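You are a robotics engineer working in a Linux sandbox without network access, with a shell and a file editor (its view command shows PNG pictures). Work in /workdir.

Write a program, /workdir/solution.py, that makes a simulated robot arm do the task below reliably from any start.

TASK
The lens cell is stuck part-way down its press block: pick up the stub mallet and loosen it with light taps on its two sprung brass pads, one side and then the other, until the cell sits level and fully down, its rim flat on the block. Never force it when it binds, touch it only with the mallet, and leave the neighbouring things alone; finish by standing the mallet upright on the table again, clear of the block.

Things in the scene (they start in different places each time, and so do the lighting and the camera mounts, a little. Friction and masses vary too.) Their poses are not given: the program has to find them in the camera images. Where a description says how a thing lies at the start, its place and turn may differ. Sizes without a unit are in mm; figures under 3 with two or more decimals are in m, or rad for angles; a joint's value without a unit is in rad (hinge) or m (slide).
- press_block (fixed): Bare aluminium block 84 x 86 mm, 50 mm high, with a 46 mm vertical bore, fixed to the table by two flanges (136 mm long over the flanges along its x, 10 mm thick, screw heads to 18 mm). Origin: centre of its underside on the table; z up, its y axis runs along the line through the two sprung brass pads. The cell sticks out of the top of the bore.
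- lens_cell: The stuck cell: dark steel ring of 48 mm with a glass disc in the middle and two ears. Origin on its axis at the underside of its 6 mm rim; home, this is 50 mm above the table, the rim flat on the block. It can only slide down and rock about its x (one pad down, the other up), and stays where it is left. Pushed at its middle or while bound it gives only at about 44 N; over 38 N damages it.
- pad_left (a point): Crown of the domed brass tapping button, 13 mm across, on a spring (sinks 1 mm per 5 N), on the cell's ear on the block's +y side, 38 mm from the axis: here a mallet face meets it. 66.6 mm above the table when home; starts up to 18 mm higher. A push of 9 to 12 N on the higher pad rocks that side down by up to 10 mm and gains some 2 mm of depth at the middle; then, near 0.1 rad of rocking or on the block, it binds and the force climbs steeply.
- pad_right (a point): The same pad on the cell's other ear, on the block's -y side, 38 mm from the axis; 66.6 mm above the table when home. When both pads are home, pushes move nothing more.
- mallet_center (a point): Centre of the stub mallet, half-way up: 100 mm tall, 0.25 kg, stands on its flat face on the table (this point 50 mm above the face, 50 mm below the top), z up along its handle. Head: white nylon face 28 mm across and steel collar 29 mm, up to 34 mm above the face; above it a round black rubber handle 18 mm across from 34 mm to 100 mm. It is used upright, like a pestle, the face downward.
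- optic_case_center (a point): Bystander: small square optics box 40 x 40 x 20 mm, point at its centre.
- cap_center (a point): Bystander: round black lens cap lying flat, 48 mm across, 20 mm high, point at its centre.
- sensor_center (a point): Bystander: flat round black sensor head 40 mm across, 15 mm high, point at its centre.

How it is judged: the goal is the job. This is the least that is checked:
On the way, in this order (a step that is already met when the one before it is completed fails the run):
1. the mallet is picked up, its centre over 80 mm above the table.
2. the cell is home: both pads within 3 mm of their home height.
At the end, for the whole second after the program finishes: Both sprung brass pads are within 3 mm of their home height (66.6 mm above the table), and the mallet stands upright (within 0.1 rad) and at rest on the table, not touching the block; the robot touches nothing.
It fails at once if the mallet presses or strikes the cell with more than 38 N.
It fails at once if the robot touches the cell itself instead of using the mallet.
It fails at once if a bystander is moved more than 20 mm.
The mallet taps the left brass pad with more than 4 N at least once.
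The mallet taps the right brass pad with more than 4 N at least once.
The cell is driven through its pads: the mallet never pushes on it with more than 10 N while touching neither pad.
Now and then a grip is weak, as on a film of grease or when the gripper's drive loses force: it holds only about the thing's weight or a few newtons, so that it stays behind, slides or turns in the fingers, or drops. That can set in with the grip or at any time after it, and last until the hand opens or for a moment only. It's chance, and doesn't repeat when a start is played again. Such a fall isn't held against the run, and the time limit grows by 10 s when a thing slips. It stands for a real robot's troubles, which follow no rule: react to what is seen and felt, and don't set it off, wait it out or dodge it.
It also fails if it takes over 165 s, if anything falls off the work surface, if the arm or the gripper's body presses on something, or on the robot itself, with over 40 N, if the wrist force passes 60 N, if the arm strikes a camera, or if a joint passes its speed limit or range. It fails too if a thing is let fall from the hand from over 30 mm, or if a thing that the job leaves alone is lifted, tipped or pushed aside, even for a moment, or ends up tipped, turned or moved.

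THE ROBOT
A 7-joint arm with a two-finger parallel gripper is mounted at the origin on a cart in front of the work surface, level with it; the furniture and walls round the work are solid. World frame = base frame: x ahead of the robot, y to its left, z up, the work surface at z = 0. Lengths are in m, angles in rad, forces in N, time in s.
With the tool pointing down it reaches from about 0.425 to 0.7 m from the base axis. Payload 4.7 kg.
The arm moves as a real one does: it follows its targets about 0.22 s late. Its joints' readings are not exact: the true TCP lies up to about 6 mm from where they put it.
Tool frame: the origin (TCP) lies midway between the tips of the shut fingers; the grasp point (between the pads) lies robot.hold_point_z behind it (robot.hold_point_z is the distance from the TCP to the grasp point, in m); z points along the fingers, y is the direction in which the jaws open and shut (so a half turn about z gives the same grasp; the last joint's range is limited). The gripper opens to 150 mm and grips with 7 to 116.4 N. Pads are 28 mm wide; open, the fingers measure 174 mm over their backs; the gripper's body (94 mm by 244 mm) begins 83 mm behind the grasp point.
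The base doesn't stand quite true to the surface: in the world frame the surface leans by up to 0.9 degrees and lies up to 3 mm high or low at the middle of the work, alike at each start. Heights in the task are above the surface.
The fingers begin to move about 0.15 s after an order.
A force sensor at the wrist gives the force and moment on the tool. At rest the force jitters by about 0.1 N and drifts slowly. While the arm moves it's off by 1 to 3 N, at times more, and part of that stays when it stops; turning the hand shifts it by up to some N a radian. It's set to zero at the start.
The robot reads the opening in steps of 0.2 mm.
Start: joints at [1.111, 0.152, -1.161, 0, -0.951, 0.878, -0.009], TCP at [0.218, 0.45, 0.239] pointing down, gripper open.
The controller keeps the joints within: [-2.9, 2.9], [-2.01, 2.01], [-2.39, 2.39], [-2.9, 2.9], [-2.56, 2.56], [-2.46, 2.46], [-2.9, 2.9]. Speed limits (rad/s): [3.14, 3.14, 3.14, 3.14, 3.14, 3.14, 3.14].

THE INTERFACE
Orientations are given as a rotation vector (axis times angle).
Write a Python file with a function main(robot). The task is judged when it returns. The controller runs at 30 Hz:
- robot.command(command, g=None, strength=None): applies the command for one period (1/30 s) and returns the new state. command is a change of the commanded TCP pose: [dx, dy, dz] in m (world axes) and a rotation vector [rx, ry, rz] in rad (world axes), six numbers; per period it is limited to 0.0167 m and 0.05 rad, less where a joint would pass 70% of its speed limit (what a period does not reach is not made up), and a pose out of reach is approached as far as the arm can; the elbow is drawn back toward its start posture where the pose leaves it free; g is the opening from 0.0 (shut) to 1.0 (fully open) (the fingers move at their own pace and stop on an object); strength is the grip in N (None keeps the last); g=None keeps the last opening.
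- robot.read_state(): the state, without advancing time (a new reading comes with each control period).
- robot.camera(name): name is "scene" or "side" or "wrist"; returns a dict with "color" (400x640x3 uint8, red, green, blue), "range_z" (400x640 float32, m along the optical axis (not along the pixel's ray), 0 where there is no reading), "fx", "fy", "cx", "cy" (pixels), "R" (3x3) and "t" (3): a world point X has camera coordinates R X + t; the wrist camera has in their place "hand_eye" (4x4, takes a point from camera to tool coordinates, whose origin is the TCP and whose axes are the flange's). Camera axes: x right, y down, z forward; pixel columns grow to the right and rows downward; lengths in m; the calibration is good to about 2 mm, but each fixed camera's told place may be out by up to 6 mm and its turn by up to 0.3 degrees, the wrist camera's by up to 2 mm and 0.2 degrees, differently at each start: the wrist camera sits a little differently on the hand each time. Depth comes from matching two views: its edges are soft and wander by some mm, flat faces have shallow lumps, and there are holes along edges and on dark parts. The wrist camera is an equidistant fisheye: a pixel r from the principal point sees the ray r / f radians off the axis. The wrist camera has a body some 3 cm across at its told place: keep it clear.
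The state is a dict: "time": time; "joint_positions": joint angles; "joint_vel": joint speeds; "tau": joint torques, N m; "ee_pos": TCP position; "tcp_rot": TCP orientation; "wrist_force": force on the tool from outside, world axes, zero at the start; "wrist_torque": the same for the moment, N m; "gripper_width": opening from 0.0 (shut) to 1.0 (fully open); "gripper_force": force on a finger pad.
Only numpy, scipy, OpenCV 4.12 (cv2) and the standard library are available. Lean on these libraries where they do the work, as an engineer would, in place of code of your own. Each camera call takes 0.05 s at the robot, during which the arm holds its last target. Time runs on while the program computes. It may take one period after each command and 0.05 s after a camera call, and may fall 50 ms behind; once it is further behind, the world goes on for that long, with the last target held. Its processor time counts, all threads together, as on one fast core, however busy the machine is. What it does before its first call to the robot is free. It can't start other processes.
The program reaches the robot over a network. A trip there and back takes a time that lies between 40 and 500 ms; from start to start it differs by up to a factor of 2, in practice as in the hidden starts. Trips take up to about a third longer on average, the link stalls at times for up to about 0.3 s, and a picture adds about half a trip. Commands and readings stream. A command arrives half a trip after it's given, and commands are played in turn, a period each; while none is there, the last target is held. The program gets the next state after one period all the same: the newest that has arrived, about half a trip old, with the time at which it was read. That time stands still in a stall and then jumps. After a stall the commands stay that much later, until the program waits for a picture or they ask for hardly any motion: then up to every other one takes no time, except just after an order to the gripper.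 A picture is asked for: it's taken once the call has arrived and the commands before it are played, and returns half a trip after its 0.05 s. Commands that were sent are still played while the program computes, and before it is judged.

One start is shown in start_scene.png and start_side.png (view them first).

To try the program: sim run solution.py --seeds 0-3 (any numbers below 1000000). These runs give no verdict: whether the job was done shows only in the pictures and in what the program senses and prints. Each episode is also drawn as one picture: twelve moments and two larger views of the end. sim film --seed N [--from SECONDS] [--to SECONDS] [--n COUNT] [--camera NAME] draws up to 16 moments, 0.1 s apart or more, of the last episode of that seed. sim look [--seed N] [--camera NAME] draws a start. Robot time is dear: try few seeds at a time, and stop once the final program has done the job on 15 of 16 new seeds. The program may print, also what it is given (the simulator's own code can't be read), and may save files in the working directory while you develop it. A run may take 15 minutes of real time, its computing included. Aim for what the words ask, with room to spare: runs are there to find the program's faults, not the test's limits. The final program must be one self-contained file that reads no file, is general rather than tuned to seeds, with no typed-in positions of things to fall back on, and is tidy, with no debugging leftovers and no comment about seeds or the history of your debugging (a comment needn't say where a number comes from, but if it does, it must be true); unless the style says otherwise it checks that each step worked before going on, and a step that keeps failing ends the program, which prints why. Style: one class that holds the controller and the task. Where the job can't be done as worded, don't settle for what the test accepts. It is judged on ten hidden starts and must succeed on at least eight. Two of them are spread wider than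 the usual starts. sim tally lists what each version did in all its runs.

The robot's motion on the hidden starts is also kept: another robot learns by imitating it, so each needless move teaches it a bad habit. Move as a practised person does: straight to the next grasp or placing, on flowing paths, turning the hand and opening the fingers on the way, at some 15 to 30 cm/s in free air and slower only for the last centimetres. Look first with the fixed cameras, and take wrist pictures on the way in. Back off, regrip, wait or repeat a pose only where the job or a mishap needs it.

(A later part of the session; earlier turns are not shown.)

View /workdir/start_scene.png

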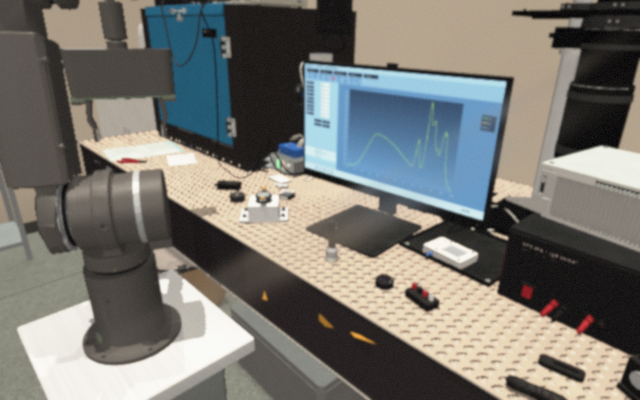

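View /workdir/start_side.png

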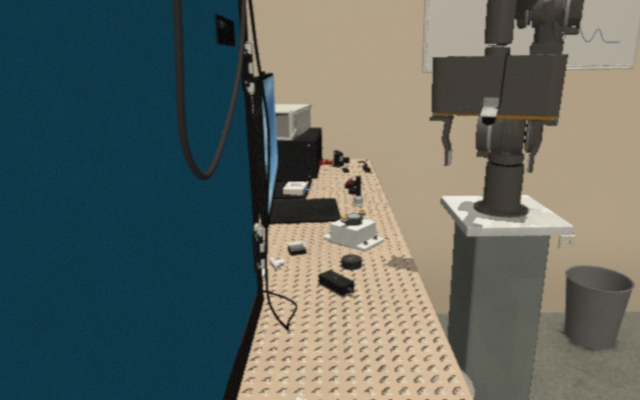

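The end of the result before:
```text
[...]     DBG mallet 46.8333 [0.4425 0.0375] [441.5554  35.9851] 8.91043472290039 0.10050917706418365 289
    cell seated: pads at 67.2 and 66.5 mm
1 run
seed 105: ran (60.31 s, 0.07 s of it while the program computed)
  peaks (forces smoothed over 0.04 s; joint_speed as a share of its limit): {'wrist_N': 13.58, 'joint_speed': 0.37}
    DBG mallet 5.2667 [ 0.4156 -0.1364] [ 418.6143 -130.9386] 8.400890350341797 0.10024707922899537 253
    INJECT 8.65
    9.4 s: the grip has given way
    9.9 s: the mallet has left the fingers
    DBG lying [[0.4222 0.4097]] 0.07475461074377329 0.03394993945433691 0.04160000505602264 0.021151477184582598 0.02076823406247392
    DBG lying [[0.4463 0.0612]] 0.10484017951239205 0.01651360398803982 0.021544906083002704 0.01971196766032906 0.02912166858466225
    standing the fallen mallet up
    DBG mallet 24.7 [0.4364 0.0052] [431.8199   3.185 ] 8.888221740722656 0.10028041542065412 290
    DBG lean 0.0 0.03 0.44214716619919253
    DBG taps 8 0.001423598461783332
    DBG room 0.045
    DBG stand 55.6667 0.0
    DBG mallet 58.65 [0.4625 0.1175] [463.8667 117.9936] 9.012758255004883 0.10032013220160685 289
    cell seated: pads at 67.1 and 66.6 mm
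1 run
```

```bash
cd /workdir; cat -n solution.py | sed -n 1,400p
```

```bash
cd /workdir; cat -n solution.py | sed -n '401,$p'
```

```text
     1	"""Seat a stuck lens cell by tapping its two sprung pads in turn with the stub mallet."""
     2	from collections import deque
     3	from types import SimpleNamespace
     4	
     5	import cv2
     6	import numpy as np
     7	from scipy import ndimage
     8	from scipy.interpolate import BSpline
     9	from scipy.spatial.transform import Rotation
    10	
    11	UP = np.array([0.0, 0.0, 1.0])
    12	
    13	# Robot (m, rad, s, N)
    14	PERIOD = 1 / 30
    15	JAW_SPAN = 0.150
    16	WRIST_MARGIN = np.radians(20)          # the last joint keeps the heading short of the arm's bearing
    17	HAND_CENTRE = np.array([-0.025, 0.0])  # box round the gripper's body and camera, in tool x and y
    18	HAND_HALF = np.array([0.060, 0.122])
    19	MIN_REACH, MAX_REACH = 0.425, 0.72
    20	TRAVEL_SPEED = 0.27
    21	ACCELERATION = 0.55
    22	TURN_SPEED = 1.0
    23	
    24	# Things
    25	BLOCK_HEIGHT = 0.050
    26	CLEAR_OF_BLOCK = 0.11                  # from its axis; the corners of the flanges lie at 0.081
    27	PAD_HOME = 0.0666
    28	PAD_HIGHEST = PAD_HOME + 0.018
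    29	PAD_SPACING = 0.076
    30	PAD_RADIUS = 0.0065
    31	PAD_OVER_GLASS = 0.0098
    32	PAD_STIFFNESS = 5000.0
    33	ROCK_LIMIT = 0.1
    34	SEESAW = 0.55                          # rise of one pad per unit that the other is pushed down
    35	MALLET_HEIGHT = 0.100
    36	HEAD_RADIUS = 0.0145
    37	HANDLE_WIDTH = 0.018
    38	
    39	# Handling
    40	GRASP_HEIGHT = 0.038                   # fingertips above the mallet's face: just over the collar
    41	GRIP = 13.0                            # the handle slides in the fingers before a push does harm
    42	LOOSE_GRIP = 7.0
    43	BODY_OVER_FACE = GRASP_HEIGHT + 0.094
    44	CARRY_HEIGHT = GRASP_HEIGHT + PAD_HIGHEST + 0.014
    45	VIEW_OPENING, GRASP_OPENING, NARROW_OPENING = 0.090, 0.050, 0.034
    46	VIEW_DISTANCE = 0.17                   # from here the wrist camera sees the cell past the bracket
    47	VIEW_OFFSET = 0.028                    # from here it sees the mallet between finger and bracket
    48	
    49	# Tapping
    50	TAP_FORCE = 16.0
    51	FELT_FORCE = 6.0
    52	TAP_SPEED = 0.013
    53	AIM_SHORT = 0.001                      # under load the arm yields outward
    54	HOP = 0.018                            # height of the arc from pad to pad
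    55	HOVER = 0.005                          # the slow push begins this far above a pad
    56	BLIND_DEPTH = 0.012                    # and goes no further below it until it has been felt
    57	EARLY, LATE = 0.005, 0.008             # meeting a pad beyond these means that the mallet has shifted
    58	LAST_RISE = 0.0015                     # a pad that has come back up by less gets the last tap
    59	SEATED_MEAN, SEATED_MAX = 0.0008, 0.0022
    60	
    61	# Top-view grid
    62	PITCH = 0.005
    63	EDGES = np.arange(-0.8, 0.8 + PITCH / 2, PITCH)
    64	GRID = np.stack(np.meshgrid(EDGES[:-1], EDGES[:-1], indexing="ij"), -1) + PITCH / 2
    65	
    66	
    67	class Setback(Exception):
    68	    """The mallet has to be stood on the table and taken afresh."""
    69	
    70	
    71	class Dropped(Exception):
    72	    """The mallet is not between the fingers."""
    73	
    74	
    75	class GiveUp(Exception):
    76	    """The job cannot go on."""
    77	
    78	
    79	class CellSeater:
    80	    """Controller and task."""
    81	
    82	    def __init__(self, robot):
    83	        self.robot = robot
    84	        self.rng = np.random.default_rng(0)
    85	        self.state = robot.read_state()
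    86	        self.pos = self.rot = None              # commanded pose
    87	        self.adopt_reading()
    88	        self.speed = 0.0
    89	        self.grip = GRIP
    90	        self.wrist_rays = None
    91	        self.table = None                       # plane
    92	        self.tall = self.beside_tall = None     # places of tall things; grid mask round them
    93	        self.bare = np.zeros(GRID.shape[:2], bool)
    94	        self.block = self.mallet = None         # places
    95	        self.footing = 0.0                      # height of what the mallet stands on
    96	        self.stood_well = False                 # it stood on the table, clear of the block but near it
    97	        self.pads = self.crowns = None          # places and heights
    98	        self.face = GRASP_HEIGHT                # how far the mallet's face lies below the TCP
    99	        self.holding = self.working = False
   100	        self.taps = []
   101	        self.unloaded = deque(maxlen=30)        # vertical force while the mallet hangs free
   102	        self.give = np.full(2, 1 / 2200)        # of arm and spring together at each pad, m/N
   103	
   104	    # ---------------------------------------------------------------- geometry
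   105	
   106	    @staticmethod
   107	    def apart(points, centre):
   108	        """Horizontal distance."""
   109	        return np.hypot(points[..., 0] - centre[0], points[..., 1] - centre[1])
   110	
   111	    @staticmethod
   112	    def above(points, plane):
   113	        """Height over the plane z = a x + b y + c."""
   114	        return points[..., 2] - points[..., :2] @ plane[:2] - plane[2]
   115	
   116	    @staticmethod
   117	    def heading(rot):
   118	        """Direction of the tool's x axis, seen from above."""
   119	        return rot.as_euler("xyz")[2]
   120	
   121	    @staticmethod
   122	    def count(points):
   123	        """Number of points over each grid cell."""
   124	        return np.histogram2d(points[:, 0], points[:, 1], bins=(EDGES, EDGES))[0]
   125	
   126	    @staticmethod
   127	    def lookup(grid, points):
   128	        """Values of a grid under the points."""
   129	        return grid[tuple(np.digitize(points[:, :2].T, EDGES[1:-1]))]
   130	
   131	    def fit_plane(self, points, tolerance=0.0015):
   132	        """The plane z = a x + b y + c that most of the points lie on."""
   133	        points = points[self.rng.integers(len(points), size=1500)].astype(float)
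   134	        design = np.c_[points[:, :2], np.ones(len(points))]
   135	        triples = self.rng.integers(len(points), size=(80, 3))
   136	        planes = (np.linalg.pinv(design[triples]) @ points[triples, 2:])[..., 0]
   137	        plane = planes[(abs(planes @ design.T - points[:, 2]) < tolerance).sum(1).argmax()]
   138	        for _ in range(2):
   139	            near = abs(self.above(points, plane)) < tolerance
   140	            plane = np.linalg.lstsq(design[near], points[near, 2], rcond=None)[0]
   141	        return plane
   142	
   143	    def over(self, place, height):
   144	        """The point at a height above the table."""
   145	        return np.r_[place[:2], self.table @ np.r_[place[:2], 1] + height]
   146	
   147	    def hand_room(self, places, heading):
   148	        """Room, up to 3 cm, between the hand over these places and the tall things."""
   149	        offsets = np.vstack([self.tall - place[:2] for place in places])
   150	        local = offsets @ [[np.cos(heading), np.sin(heading)], [np.sin(heading), -np.cos(heading)]]
   151	        return (abs(local - HAND_CENTRE) - HAND_HALF).max(1).min(initial=0.03)
   152	
   153	    def hand_down(self, places, wanted=np.inf):
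   154	        """Downward orientation near a wanted heading, camera toward the robot, clear of tall things."""
   155	        limit = min(np.arctan2(place[1], place[0]) for place in places) - WRIST_MARGIN
   156	        heading = max(limit - np.arange(0, 1.3, 0.04),
   157	                      key=lambda h: self.hand_room(places, h) - 0.01 * abs(h - min(wanted, limit)))
   158	        return Rotation.from_euler("xz", [np.pi, heading])
   159	
   160	    def facing_block(self, place):
   161	        """Orientation at a place that puts the block beside the bracket in the wrist picture."""
   162	        dx, dy = self.block - place[:2]
   163	        return self.hand_down([place], np.arctan2(dy, dx) - np.radians(98) if dy > 0 else np.inf)
   164	
   165	    # ------------------------------------------------------------------ motion
   166	
   167	    @property
   168	    def width(self):
   169	        return self.state["gripper_width"] * JAW_SPAN
   170	
   171	    def adopt_reading(self):
   172	        """Take the pose read at rest as the commanded one."""
   173	        self.pos = np.array(self.state["ee_pos"])
   174	        self.rot = Rotation.from_rotvec(self.state["tcp_rot"])
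   175	
   176	    def step(self, pos=None, rot=None, opening=None):
   177	        """Command a pose for one period and take in the new reading."""
   178	        pos = self.pos if pos is None else pos
   179	        rot = self.rot if rot is None else rot
   180	        change = np.r_[pos - self.pos, (rot * self.rot.inv()).as_rotvec()]
   181	        last_time = self.state["time"]
   182	        self.state = self.robot.command(change, None if opening is None else opening / JAW_SPAN, self.grip)
   183	        self.pos, self.rot, self.speed = pos, rot, np.linalg.norm(change[:3]) / PERIOD
   184	        if self.holding and self.state["time"] > last_time:
   185	            self.feel()
   186	
   187	    def hold(self, seconds, opening=None, until=lambda: False):
   188	        """Stand still for a time; True as soon as the condition is met."""
   189	        for _ in range(round(seconds / PERIOD)):
   190	            self.step(opening=opening)
   191	            if until():
   192	                return True
   193	        return False
   194	
   195	    def arrive(self):
   196	        """Wait until the readings show the arm close to its target."""
   197	        self.hold(1.5, until=lambda: np.linalg.norm(self.state["ee_pos"] - self.pos) < 0.006)
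   198	
   199	    def rise(self, height):
   200	        """Corners that lead straight up from here to a height."""
   201	        top = self.over(self.pos, max(height, self.above(self.pos, self.table)))
   202	        return [self.pos + 0.65 * (top - self.pos), top]
   203	
   204	    def turn_to(self, rot):
   205	        """Rotation vector to an orientation, the way round that the last joint allows."""
   206	        turn = (rot * self.rot.inv()).as_rotvec()
   207	        to_stop = (np.arctan2(self.pos[1], self.pos[0]) - self.heading(self.rot)) % (2 * np.pi)
   208	        return turn * (1 - 2 * np.pi / np.linalg.norm(turn)) if turn[2] > max(to_stop, np.pi / 2) else turn
   209	
   210	    def bow_clear(self, path, shares, turn):
   211	        """Bow a path toward the base as far as the turning hand needs to miss the tall things."""
   212	        headings = self.heading(self.rot) + shares * turn[2]
   213	        needed = min(self.hand_room([path[i]], headings[i]) for i in (0, -1)) - 0.004
   214	        checks = np.searchsorted(shares, np.linspace(0.04, 0.96, 16))
   215	        inward = path * [-1, -1, 0] * (np.sin(np.pi * shares) / self.apart(path, (0, 0)))[:, None]
   216	        for bow in np.arange(0, 0.2, 0.015):
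   217	            bowed = path + bow * inward
   218	            if all(self.hand_room([bowed[i]], headings[i]) >= needed for i in checks):
   219	                return bowed
   220	        raise GiveUp("the hand has no room on its way")
   221	
   222	    def glide(self, corners, rot=None, opening=None, speed=TRAVEL_SPEED, end_speed=0.0):
   223	        """Sweep along a spline that rounds off the corners and ends at the last of them."""
   224	        controls = np.array([self.pos, *corners])
   225	        degree = min(2, len(corners))
   226	        knots = np.r_[[0] * degree, np.linspace(0, 1, len(controls) - degree + 1), [1] * degree]
   227	        path = BSpline(knots, controls, degree)(np.linspace(0, 1, 200))
   228	
   229	        # The hand turns in step with its way over the table, as the arm's bearing does.
   230	        shares = np.r_[0, np.cumsum(self.apart(np.diff(path, axis=0), (0, 0)) + 1e-7)]
   231	        shares /= shares[-1]
   232	        start, turn = self.rot, np.zeros(3)
   233	        if rot is not None:
   234	            turn = self.turn_to(rot)
   235	            path = self.bow_clear(path, shares, turn)
   236	        pieces = np.linalg.norm(np.diff(path, axis=0), axis=1) + 1e-7
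   237	        arc = np.r_[0, np.cumsum(pieces)]
   238	
   239	        # Squared speed along the path, limited by the turning, the bends and the acceleration.
   240	        speed = np.minimum(speed, TURN_SPEED / (np.linalg.norm(turn) * np.gradient(shares, arc) + 1e-9))
   241	        bend = np.linalg.norm(np.gradient(np.gradient(path, arc, axis=0), arc, axis=0), axis=1)
   242	        limit = np.minimum(speed ** 2, ACCELERATION / (bend + 1e-9))
   243	        limit[0], limit[-1] = self.speed ** 2, end_speed ** 2
   244	        speeds = np.sqrt((limit + 2 * ACCELERATION * abs(arc - arc[:, None])).min(1))
   245	        times = np.r_[0, np.cumsum(2 * pieces / (speeds[1:] + speeds[:-1]))]
   246	        ticks = np.linspace(0, times[-1], int(times[-1] / PERIOD) + 2)[1:]
   247	        for *pos, share in np.transpose([np.interp(ticks, times, x) for x in (*path.T, shares)]):
   248	            self.step(np.array(pos), Rotation.from_rotvec(share * turn) * start, opening)
   249	
   250	    # -------------------------------------------------------------- perception
   251	
   252	    def fixed_cloud(self, name):
   253	        """World points within reach that a fixed camera sees."""
   254	        cam = self.robot.camera(name)
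   255	        v, u = np.nonzero((cam["range_z"] > 0) & (cam["range_z"] < 2))
   256	        rays = np.c_[(u - cam["cx"]) / cam["fx"], (v - cam["cy"]) / cam["fy"], np.ones(len(u))]
   257	        points = (rays * cam["range_z"][v, u, None] - cam["t"]) @ cam["R"]
   258	        radius = self.apart(points, (0, 0))
   259	        return points[(radius > 0.33) & (radius < 0.85) & (points[:, 0] > 0.25) & (points[:, 2] > -0.03)]
   260	
   261	    def wrist_view(self):
   262	        """Let the arm settle and take a wrist picture; update the table's plane and bare places."""
   263	        self.arrive()
   264	        cam = self.robot.camera("wrist")
   265	        self.state = self.robot.read_state()
   266	        self.adopt_reading()
   267	        if self.wrist_rays is None:
   268	            v, u = np.indices(cam["range_z"].shape)
   269	            x, y = (u - cam["cx"]) / cam["fx"], (v - cam["cy"]) / cam["fy"]
   270	            angle = np.hypot(x, y) + 1e-9
   271	            stretch = np.tan(angle) / angle
   272	            self.wrist_rays = np.dstack([x * stretch, y * stretch, np.ones_like(x)]).astype(np.float32)
   273	        tool = Rotation.from_rotvec(self.state["tcp_rot"]).as_matrix()
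   274	        eye = self.state["ee_pos"] + tool @ cam["hand_eye"][:3, 3]
   275	        rays = cv2.transform(self.wrist_rays, tool @ cam["hand_eye"][:3, :3])
   276	        points = eye.astype(np.float32) + rays * cam["range_z"][..., None]
   277	        seen = cam["range_z"] > 0
   278	        hand = cv2.dilate((seen & (points[..., 2] > self.pos[2] - 0.003)).astype(np.uint8), np.ones((7, 7)))
   279	        points[~seen | (hand > 0)] = np.nan
   280	        self.table = self.fit_plane(points[(self.apart(points, eye) < 0.3) & (abs(points[..., 2]) < 0.025)])
   281	        height = self.above(points, self.table)
   282	        self.bare |= self.count(points[abs(height) < 0.002]) > 1
   283	        return SimpleNamespace(color=cam["color"], eye=eye, rays=rays, points=points, height=height)
   284	
   285	    def densest(self, points, size):
   286	        """The points in the square of this size, seen from above, that holds most of them."""
   287	        density = ndimage.uniform_filter(self.count(points), round(size / PITCH))
   288	        centre = GRID[np.unravel_index(density.argmax(), density.shape)]
   289	        return points[self.apart(points, centre) < 0.8 * size]
   290	
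   291	    def survey(self):
   292	        """Find the table, the tall things, the block and the mallet with the fixed cameras."""
   293	        raised = np.empty((0, 3))
   294	        for name in ("scene", "side", "scene"):
   295	            points = self.fixed_cloud(name)
   296	            self.table = self.fit_plane(points[abs(points[:, 2]) < 0.03], 0.003)
   297	            points[:, 2] = self.above(points, self.table)
   298	            raised = np.vstack([raised, points[(points[:, 2] > 0.035) & (points[:, 2] < 0.4)]])
   299	            tall = self.count(raised[(raised[:, 2] > 0.125) & (self.apart(raised, self.pos) > 0.16)]) > 2
   300	            self.tall, self.beside_tall = GRID[tall], ndimage.maximum_filter(tall, 9)
   301	            low = raised[(raised[:, 2] < 0.11) & (self.apart(raised, (0, 0)) < MAX_REACH)]
   302	            low = low[~self.lookup(self.beside_tall, low)]
   303	            block = self.densest(low[low[:, 2] < 0.085], 0.085)
   304	            if len(block) < 150:
   305	                continue
   306	            self.block = block[block[:, 2] >= np.median(block[:, 2]), :2].mean(0)
   307	            handle = self.densest(low[(low[:, 2] > 0.045) & (self.apart(low, self.block) > 0.09)], 0.025)
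   308	            if len(handle) >= 25:
   309	                self.mallet = np.median(handle[:, :2], axis=0)
   310	                return
   311	        raise GiveUp("the fixed cameras do not show both the block and the mallet")
   312	
   313	    def sight_standing(self, view):
   314	        """Locate the standing mallet by the top of its handle; False if it is not seen."""
   315	        ceiling = self.above(self.pos, self.table) - 0.012
   316	        points = view.points[(view.height > MALLET_HEIGHT - 0.01) & (view.height < ceiling)]
   317	        points = points[~self.lookup(self.beside_tall, points) & (abs(self.apart(points, (0, 0)) - 0.53) < 0.19)]
   318	        for reach in (0.045, 0.25):
   319	            top = self.densest(points[self.apart(points, self.mallet) < reach], 0.025)
   320	            if len(top) < 60:
   321	                continue
   322	            heights = self.above(top, self.table)
   323	            summit = np.percentile(heights, 80)
   324	            centre, radius = cv2.minEnclosingCircle(top[abs(heights - summit) < 0.007, :2] * np.float32(1000))
   325	            if abs(2 * radius / 1000 - HANDLE_WIDTH) < 0.006 and MALLET_HEIGHT - 0.004 < summit < ceiling - 0.005:
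   326	                self.mallet = np.array(centre) / 1000
   327	                self.footing = summit - MALLET_HEIGHT if summit > MALLET_HEIGHT + 0.003 else 0.0
   328	                return True
   329	        return False
   330	
   331	    def sight_lying(self, view):
   332	        """End of the fallen mallet's handle and the direction toward its head, or None."""
   333	        low = (view.height > 0.013) & (view.height < 0.042)
   334	        low &= (self.apart(view.points, self.block) > 0.062) & (self.apart(view.points, view.eye) < 0.33)
   335	        _, labels, stats, _ = cv2.connectedComponentsWithStats(
   336	            cv2.morphologyEx(low.astype(np.uint8), cv2.MORPH_CLOSE, np.ones((5, 5), np.uint8)))
   337	        for label in 1 + np.flatnonzero(stats[1:, cv2.CC_STAT_AREA] > 300):
   338	            mask = low & (labels == label)
   339	            points, brightness = view.points[mask].astype(float), view.color[mask].min(1)
   340	            centre, axes = cv2.PCACompute(points[:, :2].copy(), None)
   341	            along, across = axes @ (points[:, :2] - centre).T
   342	            heights = self.above(points, self.table)
   343	            if np.cov(along, brightness)[0, 1] < 0:
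   344	                along, axes = -along, axes * [[-1], [1]]
   345	            tail, face = np.percentile(along, [0.3, 99.7])
   346	            handle, head = (part & (heights > np.percentile(heights[part], 85) - 0.007)
   347	                            for part in (along < tail + 0.04, along > face - 0.03))
   348	            sides = np.array([np.percentile(across[part], [2, 98]) for part in (handle, head)])
   349	            thin, thick = np.ptp(sides, axis=1)
   350	            if (abs(face - tail - MALLET_HEIGHT) < 0.012 and abs(thin - HANDLE_WIDTH) < 0.007
   351	                    and thin < thick < 2 * HEAD_RADIUS + 0.005
   352	                    and np.median(brightness[head]) > 1.5 * np.median(brightness[handle])):
   353	                on_handle, on_head = centre + np.c_[[tail + 0.02, face - 0.015], sides.mean(1)] @ axes
   354	                direction = (on_head - on_handle) / np.linalg.norm(on_head - on_handle)
   355	                axis_height = np.percentile(heights[handle], 85) - HANDLE_WIDTH / 2
   356	                return self.over(on_handle - 0.02 * direction, axis_height), np.r_[direction, 0]
   357	        return None
   358	
   359	    def sight_cell(self, view):
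   360	        """Measure the places and crown heights of both pads; False unless both are seen."""
   361	        def meet(rays, plane, height):
   362	            scale = (height - self.above(view.eye, plane)) / (self.above(rays, plane) + plane[2])
   363	            return view.eye + rays * scale[..., None]
   364	
   365	        hue, saturation, value = cv2.split(cv2.cvtColor(cv2.blur(view.color, (3, 3)), cv2.COLOR_RGB2HSV))
   366	        near = self.apart(meet(view.rays, self.table, PAD_HOME), self.block) < 0.085
   367	        table_saturation = np.median(saturation[abs(view.height) < 0.002])
   368	        brass = near & (hue > 5) & (hue < 35) & (value > 40) & (saturation > table_saturation + 35)
   369	        brass = cv2.morphologyEx(brass.astype(np.uint8), cv2.MORPH_OPEN, np.ones((3, 3), np.uint8))
   370	        _, labels, stats, _ = cv2.connectedComponentsWithStats(brass)
   371	        blobs = [view.rays[labels == i].mean(0) for i in 1 + np.argsort(-stats[1:, cv2.CC_STAT_AREA])[:5]]
   372	        for rays in (np.array([a, b]) for i, a in enumerate(blobs) for b in blobs[:i]):
   373	            pads = meet(rays, self.table, PAD_HOME)
   374	            for _ in range(3):
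   375	                radius = self.apart(view.points, pads.mean(0))
   376	                glass = view.points[(radius < 0.019) & (abs(view.height - PAD_HOME) < 0.014)]
   377	                if len(glass) < 50:
   378	                    break
   379	                pads = meet(rays, self.fit_plane(glass, 0.0025), PAD_OVER_GLASS - PAD_RADIUS)
   380	            else:
   381	                top = view.height[(abs(radius - 0.035) < 0.005) & (abs(view.height - BLOCK_HEIGHT) < 0.004)]
   382	                if len(top) > 50 and abs(np.linalg.norm(pads[0] - pads[1]) - PAD_SPACING) < 0.006:
   383	                    self.pads = pads[np.argsort(self.apart(pads, view.eye))]
   384	                    self.crowns = self.above(self.pads, self.table) + PAD_RADIUS + BLOCK_HEIGHT - np.median(top)
   385	                    self.block = pads[:, :2].mean(0)
   386	                    return True
   387	        return False
   388	
   389	    def bare_place(self, wanted):
   390	        """A bare place near the wanted one, far enough from the block for a view of it."""
   391	        room = np.minimum(ndimage.distance_transform_edt(ndimage.binary_closing(self.bare)) * PITCH, 0.045)
   392	        if self.footing == 0:
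   393	            room[self.apart(GRID, self.mallet) < PITCH] = 0.045
   394	        merit = 12 * room - self.apart(GRID, wanted)
   395	        merit[(self.apart(GRID, (0, 0)) < MIN_REACH) | (room < 0.02)] = -np.inf
   396	        merit -= 3 * np.maximum(VIEW_DISTANCE + VIEW_OFFSET - self.apart(GRID, self.block), 0)
   397	        return GRID[np.unravel_index(merit.argmax(), merit.shape)] if np.isfinite(merit.max()) else self.mallet
   398	
   399	    # ------------------------------------------------------------------- touch
   400
```

```text
   401	    def feel(self):
   402	        """Check the grip, and book the newest reading to the tap that it belongs to."""
   403	        tcp, force = self.state["ee_pos"], self.state["wrist_force"][2]
   404	        if self.width < HANDLE_WIDTH / 2:
   405	            raise Dropped("the mallet has left the fingers")
   406	        if self.working and not self.grip_is_firm():
   407	            raise Setback("the grip has given way")
   408	        tap = next((tap for tap in self.taps[-2:] if self.apart(tcp, tap.aim) < 0.01), None)
   409	        if tap is None:
   410	            if self.above(tcp, self.table) > self.face + 0.005:
   411	                self.unloaded.append(force)
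   412	            return
   413	        load = force - np.median(self.unloaded)
   414	        tap.level = self.above(tcp, self.table) + max(load, 0) / PAD_STIFFNESS
   415	        if tap.peak < FELT_FORCE and tap.load < FELT_FORCE / 2:
   416	            tap.first = tap.level
   417	        if load > max(FELT_FORCE, tap.peak - 2):
   418	            tap.last = min(tap.last, tap.level)
   419	        tap.peak, tap.load = max(tap.peak, min(load, tap.load)), load
   420	
   421	    def grip_is_firm(self):
   422	        return abs(self.width - HANDLE_WIDTH) < 0.0025 and self.state["gripper_force"] > 0.5 * GRIP
   423	
   424	    @staticmethod
   425	    def rocked(crowns, side, travel=None):
   426	        """Crown heights after one pad has gone down: by default until it binds or is home."""
   427	        if travel is None:
   428	            to_bind = (ROCK_LIMIT * PAD_SPACING + crowns[side] - crowns[1 - side]) / (1 + SEESAW)
   429	            travel = min(to_bind, crowns[side] - PAD_HOME)
   430	        return crowns + max(travel, 0) * np.where(np.arange(2) == side, -1, SEESAW)
   431	
   432	    def push(self, tap):
   433	        """Press a pad down to where it will bind; the readings of the tap before come in meanwhile."""
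   434	        previous = self.taps[-2] if len(self.taps) > 1 else None
   435	        for _ in range(round(6 / PERIOD)):
   436	            if previous is not None and tap.level is not None:
   437	                self.learn(previous)
   438	                previous = None
   439	            crowns = self.crowns if previous is None else self.rocked(self.crowns, previous.side)
   440	            felt = tap.peak >= FELT_FORCE
   441	            surprise = 0.0 if tap.first is None else tap.first - self.face - crowns[tap.side]
   442	            if surprise < -LATE or (felt and surprise > EARLY):
   443	                break
   444	            if felt and len(self.taps) == 1:
   445	                self.face += surprise
   446	            goal = self.rocked(crowns, tap.side)[tap.side] + self.face - TAP_FORCE * self.give[tap.side]
   447	            if not felt:
   448	                goal = max(goal, crowns[tap.side] + self.face - BLIND_DEPTH)
   449	            tap.bottom = self.above(self.pos, self.table)
   450	            if felt and (tap.bottom < goal + 1e-5 or tap.peak > TAP_FORCE):
   451	                return
   452	            self.step(self.pos - UP * np.clip(tap.bottom - goal, 0, TAP_SPEED * PERIOD))
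   453	        raise Setback("the mallet did not meet the pad where it should")
   454	
   455	    def learn(self, tap):
   456	        """Update the crown heights and the give of arm and spring from a finished tap."""
   457	        crown = tap.last - self.face
   458	        self.crowns = self.rocked(self.crowns, tap.side, tap.first - tap.last)
   459	        self.crowns[tap.side] = crown
   460	        if crown < PAD_HOME or (crown < PAD_HOME + EARLY and tap.peak > TAP_FORCE + 3):
   461	            # The ear has met the block, which tells where the mallet's face really is.
   462	            self.face += crown - PAD_HOME
   463	            self.crowns = np.maximum(self.crowns - (crown - PAD_HOME), PAD_HOME)
   464	        give = np.clip((tap.last - tap.bottom) / tap.peak, 1 / 3500, 1 / 1500)
   465	        self.give[tap.side] = (self.give[tap.side] + give) / 2
   466	
   467	    # -------------------------------------------------------------------- task
   468	
   469	    def look_at_mallet(self):
   470	        """Go just above where the mallet should stand and take a wrist picture."""
   471	        rot = self.hand_down([self.mallet]) if self.footing > HEAD_RADIUS else self.facing_block(self.mallet)
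   472	        height = self.footing + MALLET_HEIGHT + 0.028
   473	        goal = self.over(self.mallet, height) + rot.apply([0, -VIEW_OFFSET, 0])
   474	        if self.pos[2] < goal[2] - 0.01:
   475	            corners = self.rise(height - 0.005)
   476	        else:
   477	            middle = (self.pos + goal) / 2
   478	            swing = max(1, 2 * (MIN_REACH + 0.02) / self.apart(middle, (0, 0)) - 1)
   479	            corners = [np.r_[middle[:2] * swing, max(self.pos[2], goal[2])]]
   480	        self.glide([*corners, goal], rot, VIEW_OPENING)
   481	        return self.wrist_view()
   482	
   483	    def search_at(self, place):
   484	        """Take the next look from about this place, high enough for a mallet standing on the cell."""
   485	        radius = np.linalg.norm(place)
   486	        self.mallet, self.footing = place * np.clip(radius, MIN_REACH, 0.6) / radius, PAD_HIGHEST
   487	
   488	    def find_mallet(self):
   489	        """End above the standing mallet, after a search or standing it up if need be; return the view."""
   490	        search = [self.mallet + [0.02, 0.12], self.block + [0.06, 0.17], self.mallet + [0.06, -0.14]]
   491	        for _ in range(9):
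   492	            expected = self.mallet
   493	            view = self.look_at_mallet()
   494	            if self.sight_standing(view):
   495	                if self.apart(self.mallet, expected) < 0.03:
   496	                    return view
   497	            elif lying := self.sight_lying(view):
   498	                self.right_mallet(view, *lying)
   499	            elif search:
   500	                self.search_at(search.pop(0))
   501	            else:
   502	                break
   503	        raise GiveUp("the mallet cannot be found or stood upright")
   504	
   505	    def right_mallet(self, view, tail, direction):
   506	        """Pinch the end of the fallen mallet's handle and swing it up about the edge of its face."""
   507	        print("standing the fallen mallet up")
   508	        overlap = 0.009
   509	        pinch = tail + direction * overlap / 2
   510	        edge = self.over(tail + direction * MALLET_HEIGHT, 0)
   511	        lead = direction * (overlap / 2 - 0.014) - 0.008 * UP   # from the pinch to the TCP
   512	        angles = np.linspace(0, np.pi / 2, 10)
   513	        swing = Rotation.from_rotvec(np.outer(angles, np.cross(UP, direction))).apply(pinch - edge)
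   514	        path = edge + swing + lead - np.outer(0.003 * np.sin(angles) ** 4, UP)
   515	
   516	        limit = min(np.arctan2(path[:, 1], path[:, 0])) - WRIST_MARGIN
   517	        heading = limit - (limit - np.arctan2(direction[1], direction[0])) % np.pi
   518	        rot = Rotation.from_euler("xz", [np.pi, heading])
   519	        along, across = abs(rot.inv().apply(view.points[view.points[..., 2] > path[0, 2] + 0.002] - path[0]).T[:2])
   520	        under_fingers = (along < 0.014) & (across > 0.017) & (across < 0.028)
   521	        if self.hand_room(path, heading) < 0.003 or under_fingers.sum() > 30:
   522	            raise GiveUp("there is no room for the hand where the mallet has fallen")
   523	        self.grip = LOOSE_GRIP
   524	        self.glide([np.r_[path[0, :2], self.pos[2]], self.over(path[0], 0.1), self.over(path[0], 0.035)],
   525	                   rot, NARROW_OPENING, end_speed=0.04)
   526	        self.glide([path[0]], speed=0.04)
   527	        self.close_fingers()
   528	        self.glide(path[1:], speed=0.06)
   529	        self.arrive()
   530	        self.hold(0.35, opening=GRASP_OPENING)
   531	        self.mallet, self.footing = (edge + direction * HEAD_RADIUS)[:2], 0.0
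   532	
   533	    def close_fingers(self):
   534	        self.hold(0.15)
   535	        self.hold(2.5, opening=0.0, until=lambda: self.width < HANDLE_WIDTH + 0.001)
   536	        self.hold(0.4, until=self.grip_is_firm)
   537	
   538	    def grasp(self):
   539	        """Come down round the handle and close on it."""
   540	        self.grip = GRIP
   541	        opening = GRASP_OPENING if self.apart(self.mallet, self.block) > CLEAR_OF_BLOCK else NARROW_OPENING
   542	        self.glide([self.over(self.mallet, self.footing + height)
   543	                    for height in (MALLET_HEIGHT + 0.018, MALLET_HEIGHT - 0.005, GRASP_HEIGHT)],
   544	                   opening=opening, speed=0.15)
   545	        for _ in range(3):
   546	            self.close_fingers()
   547	            if self.grip_is_firm():
   548	                self.holding = self.working = True
   549	                self.face = GRASP_HEIGHT
   550	                self.unloaded.append(self.state["wrist_force"][2])
   551	                return
   552	            self.hold(2.0, opening=opening, until=lambda: self.width > 1.5 * HANDLE_WIDTH)
   553	        raise Dropped("the fingers get no firm hold of the handle")
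   554	
   555	    def carry_to_block(self):
   556	        """Lift the mallet, bring it toward the block and locate the pads from there."""
   557	        dx, dy = self.block - self.mallet
   558	        bearing = np.clip(abs(np.arctan2(dy, dx)), np.radians(20), np.radians(130))
   559	        place = self.block - VIEW_DISTANCE * np.array([np.cos(bearing), np.sin(bearing)])
   560	        place *= max(1, MIN_REACH / np.linalg.norm(place))
   561	        self.glide([*self.rise(CARRY_HEIGHT), self.over(place, CARRY_HEIGHT)], self.facing_block(place))
   562	        for retries in (3, 2, 1, 0):
   563	            if self.sight_cell(self.wrist_view()):
   564	                return
   565	            if retries:
   566	                self.glide([self.pos + self.rot.apply([0.008, 0.02, 0])])
   567	        raise GiveUp("the wrist camera does not show both brass pads")
   568	
   569	    def is_seated(self):
   570	        return self.crowns.mean() < PAD_HOME + SEATED_MEAN and self.crowns.max() < PAD_HOME + SEATED_MAX
   571	
   572	    def tap_home(self):
   573	        """Tap the pads in turn, the higher one first, until a tap no longer lifts the other pad."""
   574	        rot = self.hand_down(self.pads)
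   575	        # Close to a tall thing the hand leans back a little.
   576	        lean = np.clip((0.01 - self.hand_room(self.pads, self.heading(rot))) / BODY_OVER_FACE, 0, 0.12)
   577	        rot *= Rotation.from_euler("y", lean)
   578	        aims = self.pads - rot.apply([AIM_SHORT, 0, self.face + PAD_RADIUS])
   579	        side = int(self.crowns[1] > self.crowns[0] + 0.0005)
   580	        crowns, rise = self.crowns, np.inf
   581	        for _ in range(20):
   582	            aim = aims[side]
   583	            clear = crowns.max() + self.face + HOP if self.taps else CARRY_HEIGHT
   584	            lift = [self.over(self.pos, clear)] if self.taps else self.rise(clear)
   585	            # Levels are TCP heights with the spring's sinking taken out: newest, at first touch, lowest.
   586	            tap = SimpleNamespace(side=side, aim=aim, level=None, first=None, last=np.inf,
   587	                                  bottom=None, load=0.0, peak=0.0)
   588	            self.taps.append(tap)
   589	            self.glide([*lift, self.over(aim, clear), self.over(aim, crowns[side] + self.face + HOVER)],
   590	                       rot, end_speed=TAP_SPEED)
   591	            self.push(tap)
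   592	            self.hold(0.1)
   593	            if len(self.taps) > 2:
   594	                same, other = self.taps[-3:-1]
   595	                was_down = same.last < other.last + 0.001 or rise < LAST_RISE
   596	                rise = tap.first - same.last
   597	                if was_down and rise < LAST_RISE:
   598	                    return
   599	            crowns, side = self.rocked(self.crowns, side), 1 - side
   600	        raise GiveUp("the cell does not go down under light taps")
   601	
   602	    def back_off(self):
   603	        """After a setback, lift off the block and feel whether the mallet is still held."""
   604	        self.working, self.taps = False, []
   605	        self.hold(0.1)
   606	        if self.apart(self.pos, self.block) < CLEAR_OF_BLOCK:
   607	            self.glide(self.rise(PAD_HIGHEST + MALLET_HEIGHT), speed=0.12)
   608	        self.arrive()
   609	        self.hold(0.4)
   610	
   611	    def stand_mallet(self, overhang=0.0):
   612	        """Stand the mallet on a bare place and let go; it may hang lower than grasped by the overhang."""
   613	        self.working, self.taps = False, []
   614	        if self.apart(self.pos, self.block) < CLEAR_OF_BLOCK:
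   615	            beside = self.block + self.hand_down([self.block]).apply([0, VIEW_DISTANCE, 0])[:2]
   616	            place = self.mallet if self.stood_well else self.bare_place(beside)
   617	            corners = self.rise(self.crowns.max() + self.face + HOP if not overhang else 0)
   618	        else:
   619	            place, corners = self.bare_place(self.pos), self.rise(0)
   620	        landing = max(self.face - 0.001, GRASP_HEIGHT - 0.005)
   621	        slow_from = min(landing + 0.012 + overhang, self.above(corners[-1], self.table))
   622	        speed = 0.05 if overhang else 0.025
   623	        self.glide([*corners, np.r_[place, corners[-1][2]], self.over(place, slow_from)],
   624	                   self.facing_block(place), end_speed=speed)
   625	        if overhang:
   626	            self.arrive()
   627	            self.grip = LOOSE_GRIP
   628	        unloaded = np.median(self.unloaded)
   629	
   630	        def landed():
   631	            return self.state["ee_pos"][2] < self.pos[2] + 0.005 and self.state["wrist_force"][2] > unloaded + 2.5
   632	
   633	        for extra in (0.0, 0.003):
   634	            self.glide([self.over(place, landing - extra)], speed=speed)
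   635	            if self.hold(1.4, until=landed) or self.state["wrist_force"][2] > unloaded + 2:
   636	                break
   637	        self.holding = False
   638	        self.hold(0.35, opening=GRASP_OPENING)
   639	        self.mallet, self.footing = place, 0.0
   640	
   641	    def use_mallet(self, cell_seen):
   642	        """Take the mallet, tap the cell home and stand the mallet on the table again."""
   643	        try:
   644	            self.grasp()
   645	            if not cell_seen:
   646	                self.carry_to_block()
   647	            if not self.is_seated():
   648	                self.tap_home()
   649	        except Setback as trouble:
   650	            print(f"{self.state['time']:.1f} s: {trouble}")
   651	            self.back_off()
   652	            self.stand_mallet(overhang=MALLET_HEIGHT / 2)
   653	        except GiveUp:
   654	            self.stand_mallet()
   655	            raise
   656	        else:
   657	            self.stand_mallet()
   658	
   659	    def run(self):
   660	        self.survey()
   661	        for goes_left in range(5, -1, -1):
   662	            view = self.find_mallet()
   663	            distance = self.apart(self.mallet, self.block)
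   664	            near = distance < 0.27
   665	            cell_seen = (near or self.pads is not None) and self.sight_cell(view)
   666	            clear = self.footing == 0 and distance > CLEAR_OF_BLOCK
   667	            self.stood_well = clear and near and cell_seen
   668	            if clear and cell_seen and self.is_seated():
   669	                print("cell seated: pads at {:.1f} and {:.1f} mm".format(*self.crowns * 1000))
   670	                return
   671	            if not goes_left:
   672	                raise GiveUp("the cell is not seen seated after five goes with the mallet")
   673	            try:
   674	                self.use_mallet(near and cell_seen)
   675	            except Dropped as trouble:
   676	                print(f"{self.state['time']:.1f} s: {trouble}")
   677	                self.holding, self.working, self.taps = False, False, []
   678	                if self.apart(self.state["ee_pos"], self.mallet) > 0.05:
   679	                    self.search_at(self.state["ee_pos"][:2] + [0.03, 0.13])
   680	
   681	
   682	def main(robot):
   683	    try:
   684	        CellSeater(robot).run()
   685	    except GiveUp as reason:
   686	        print(f"giving up: {reason}")
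```

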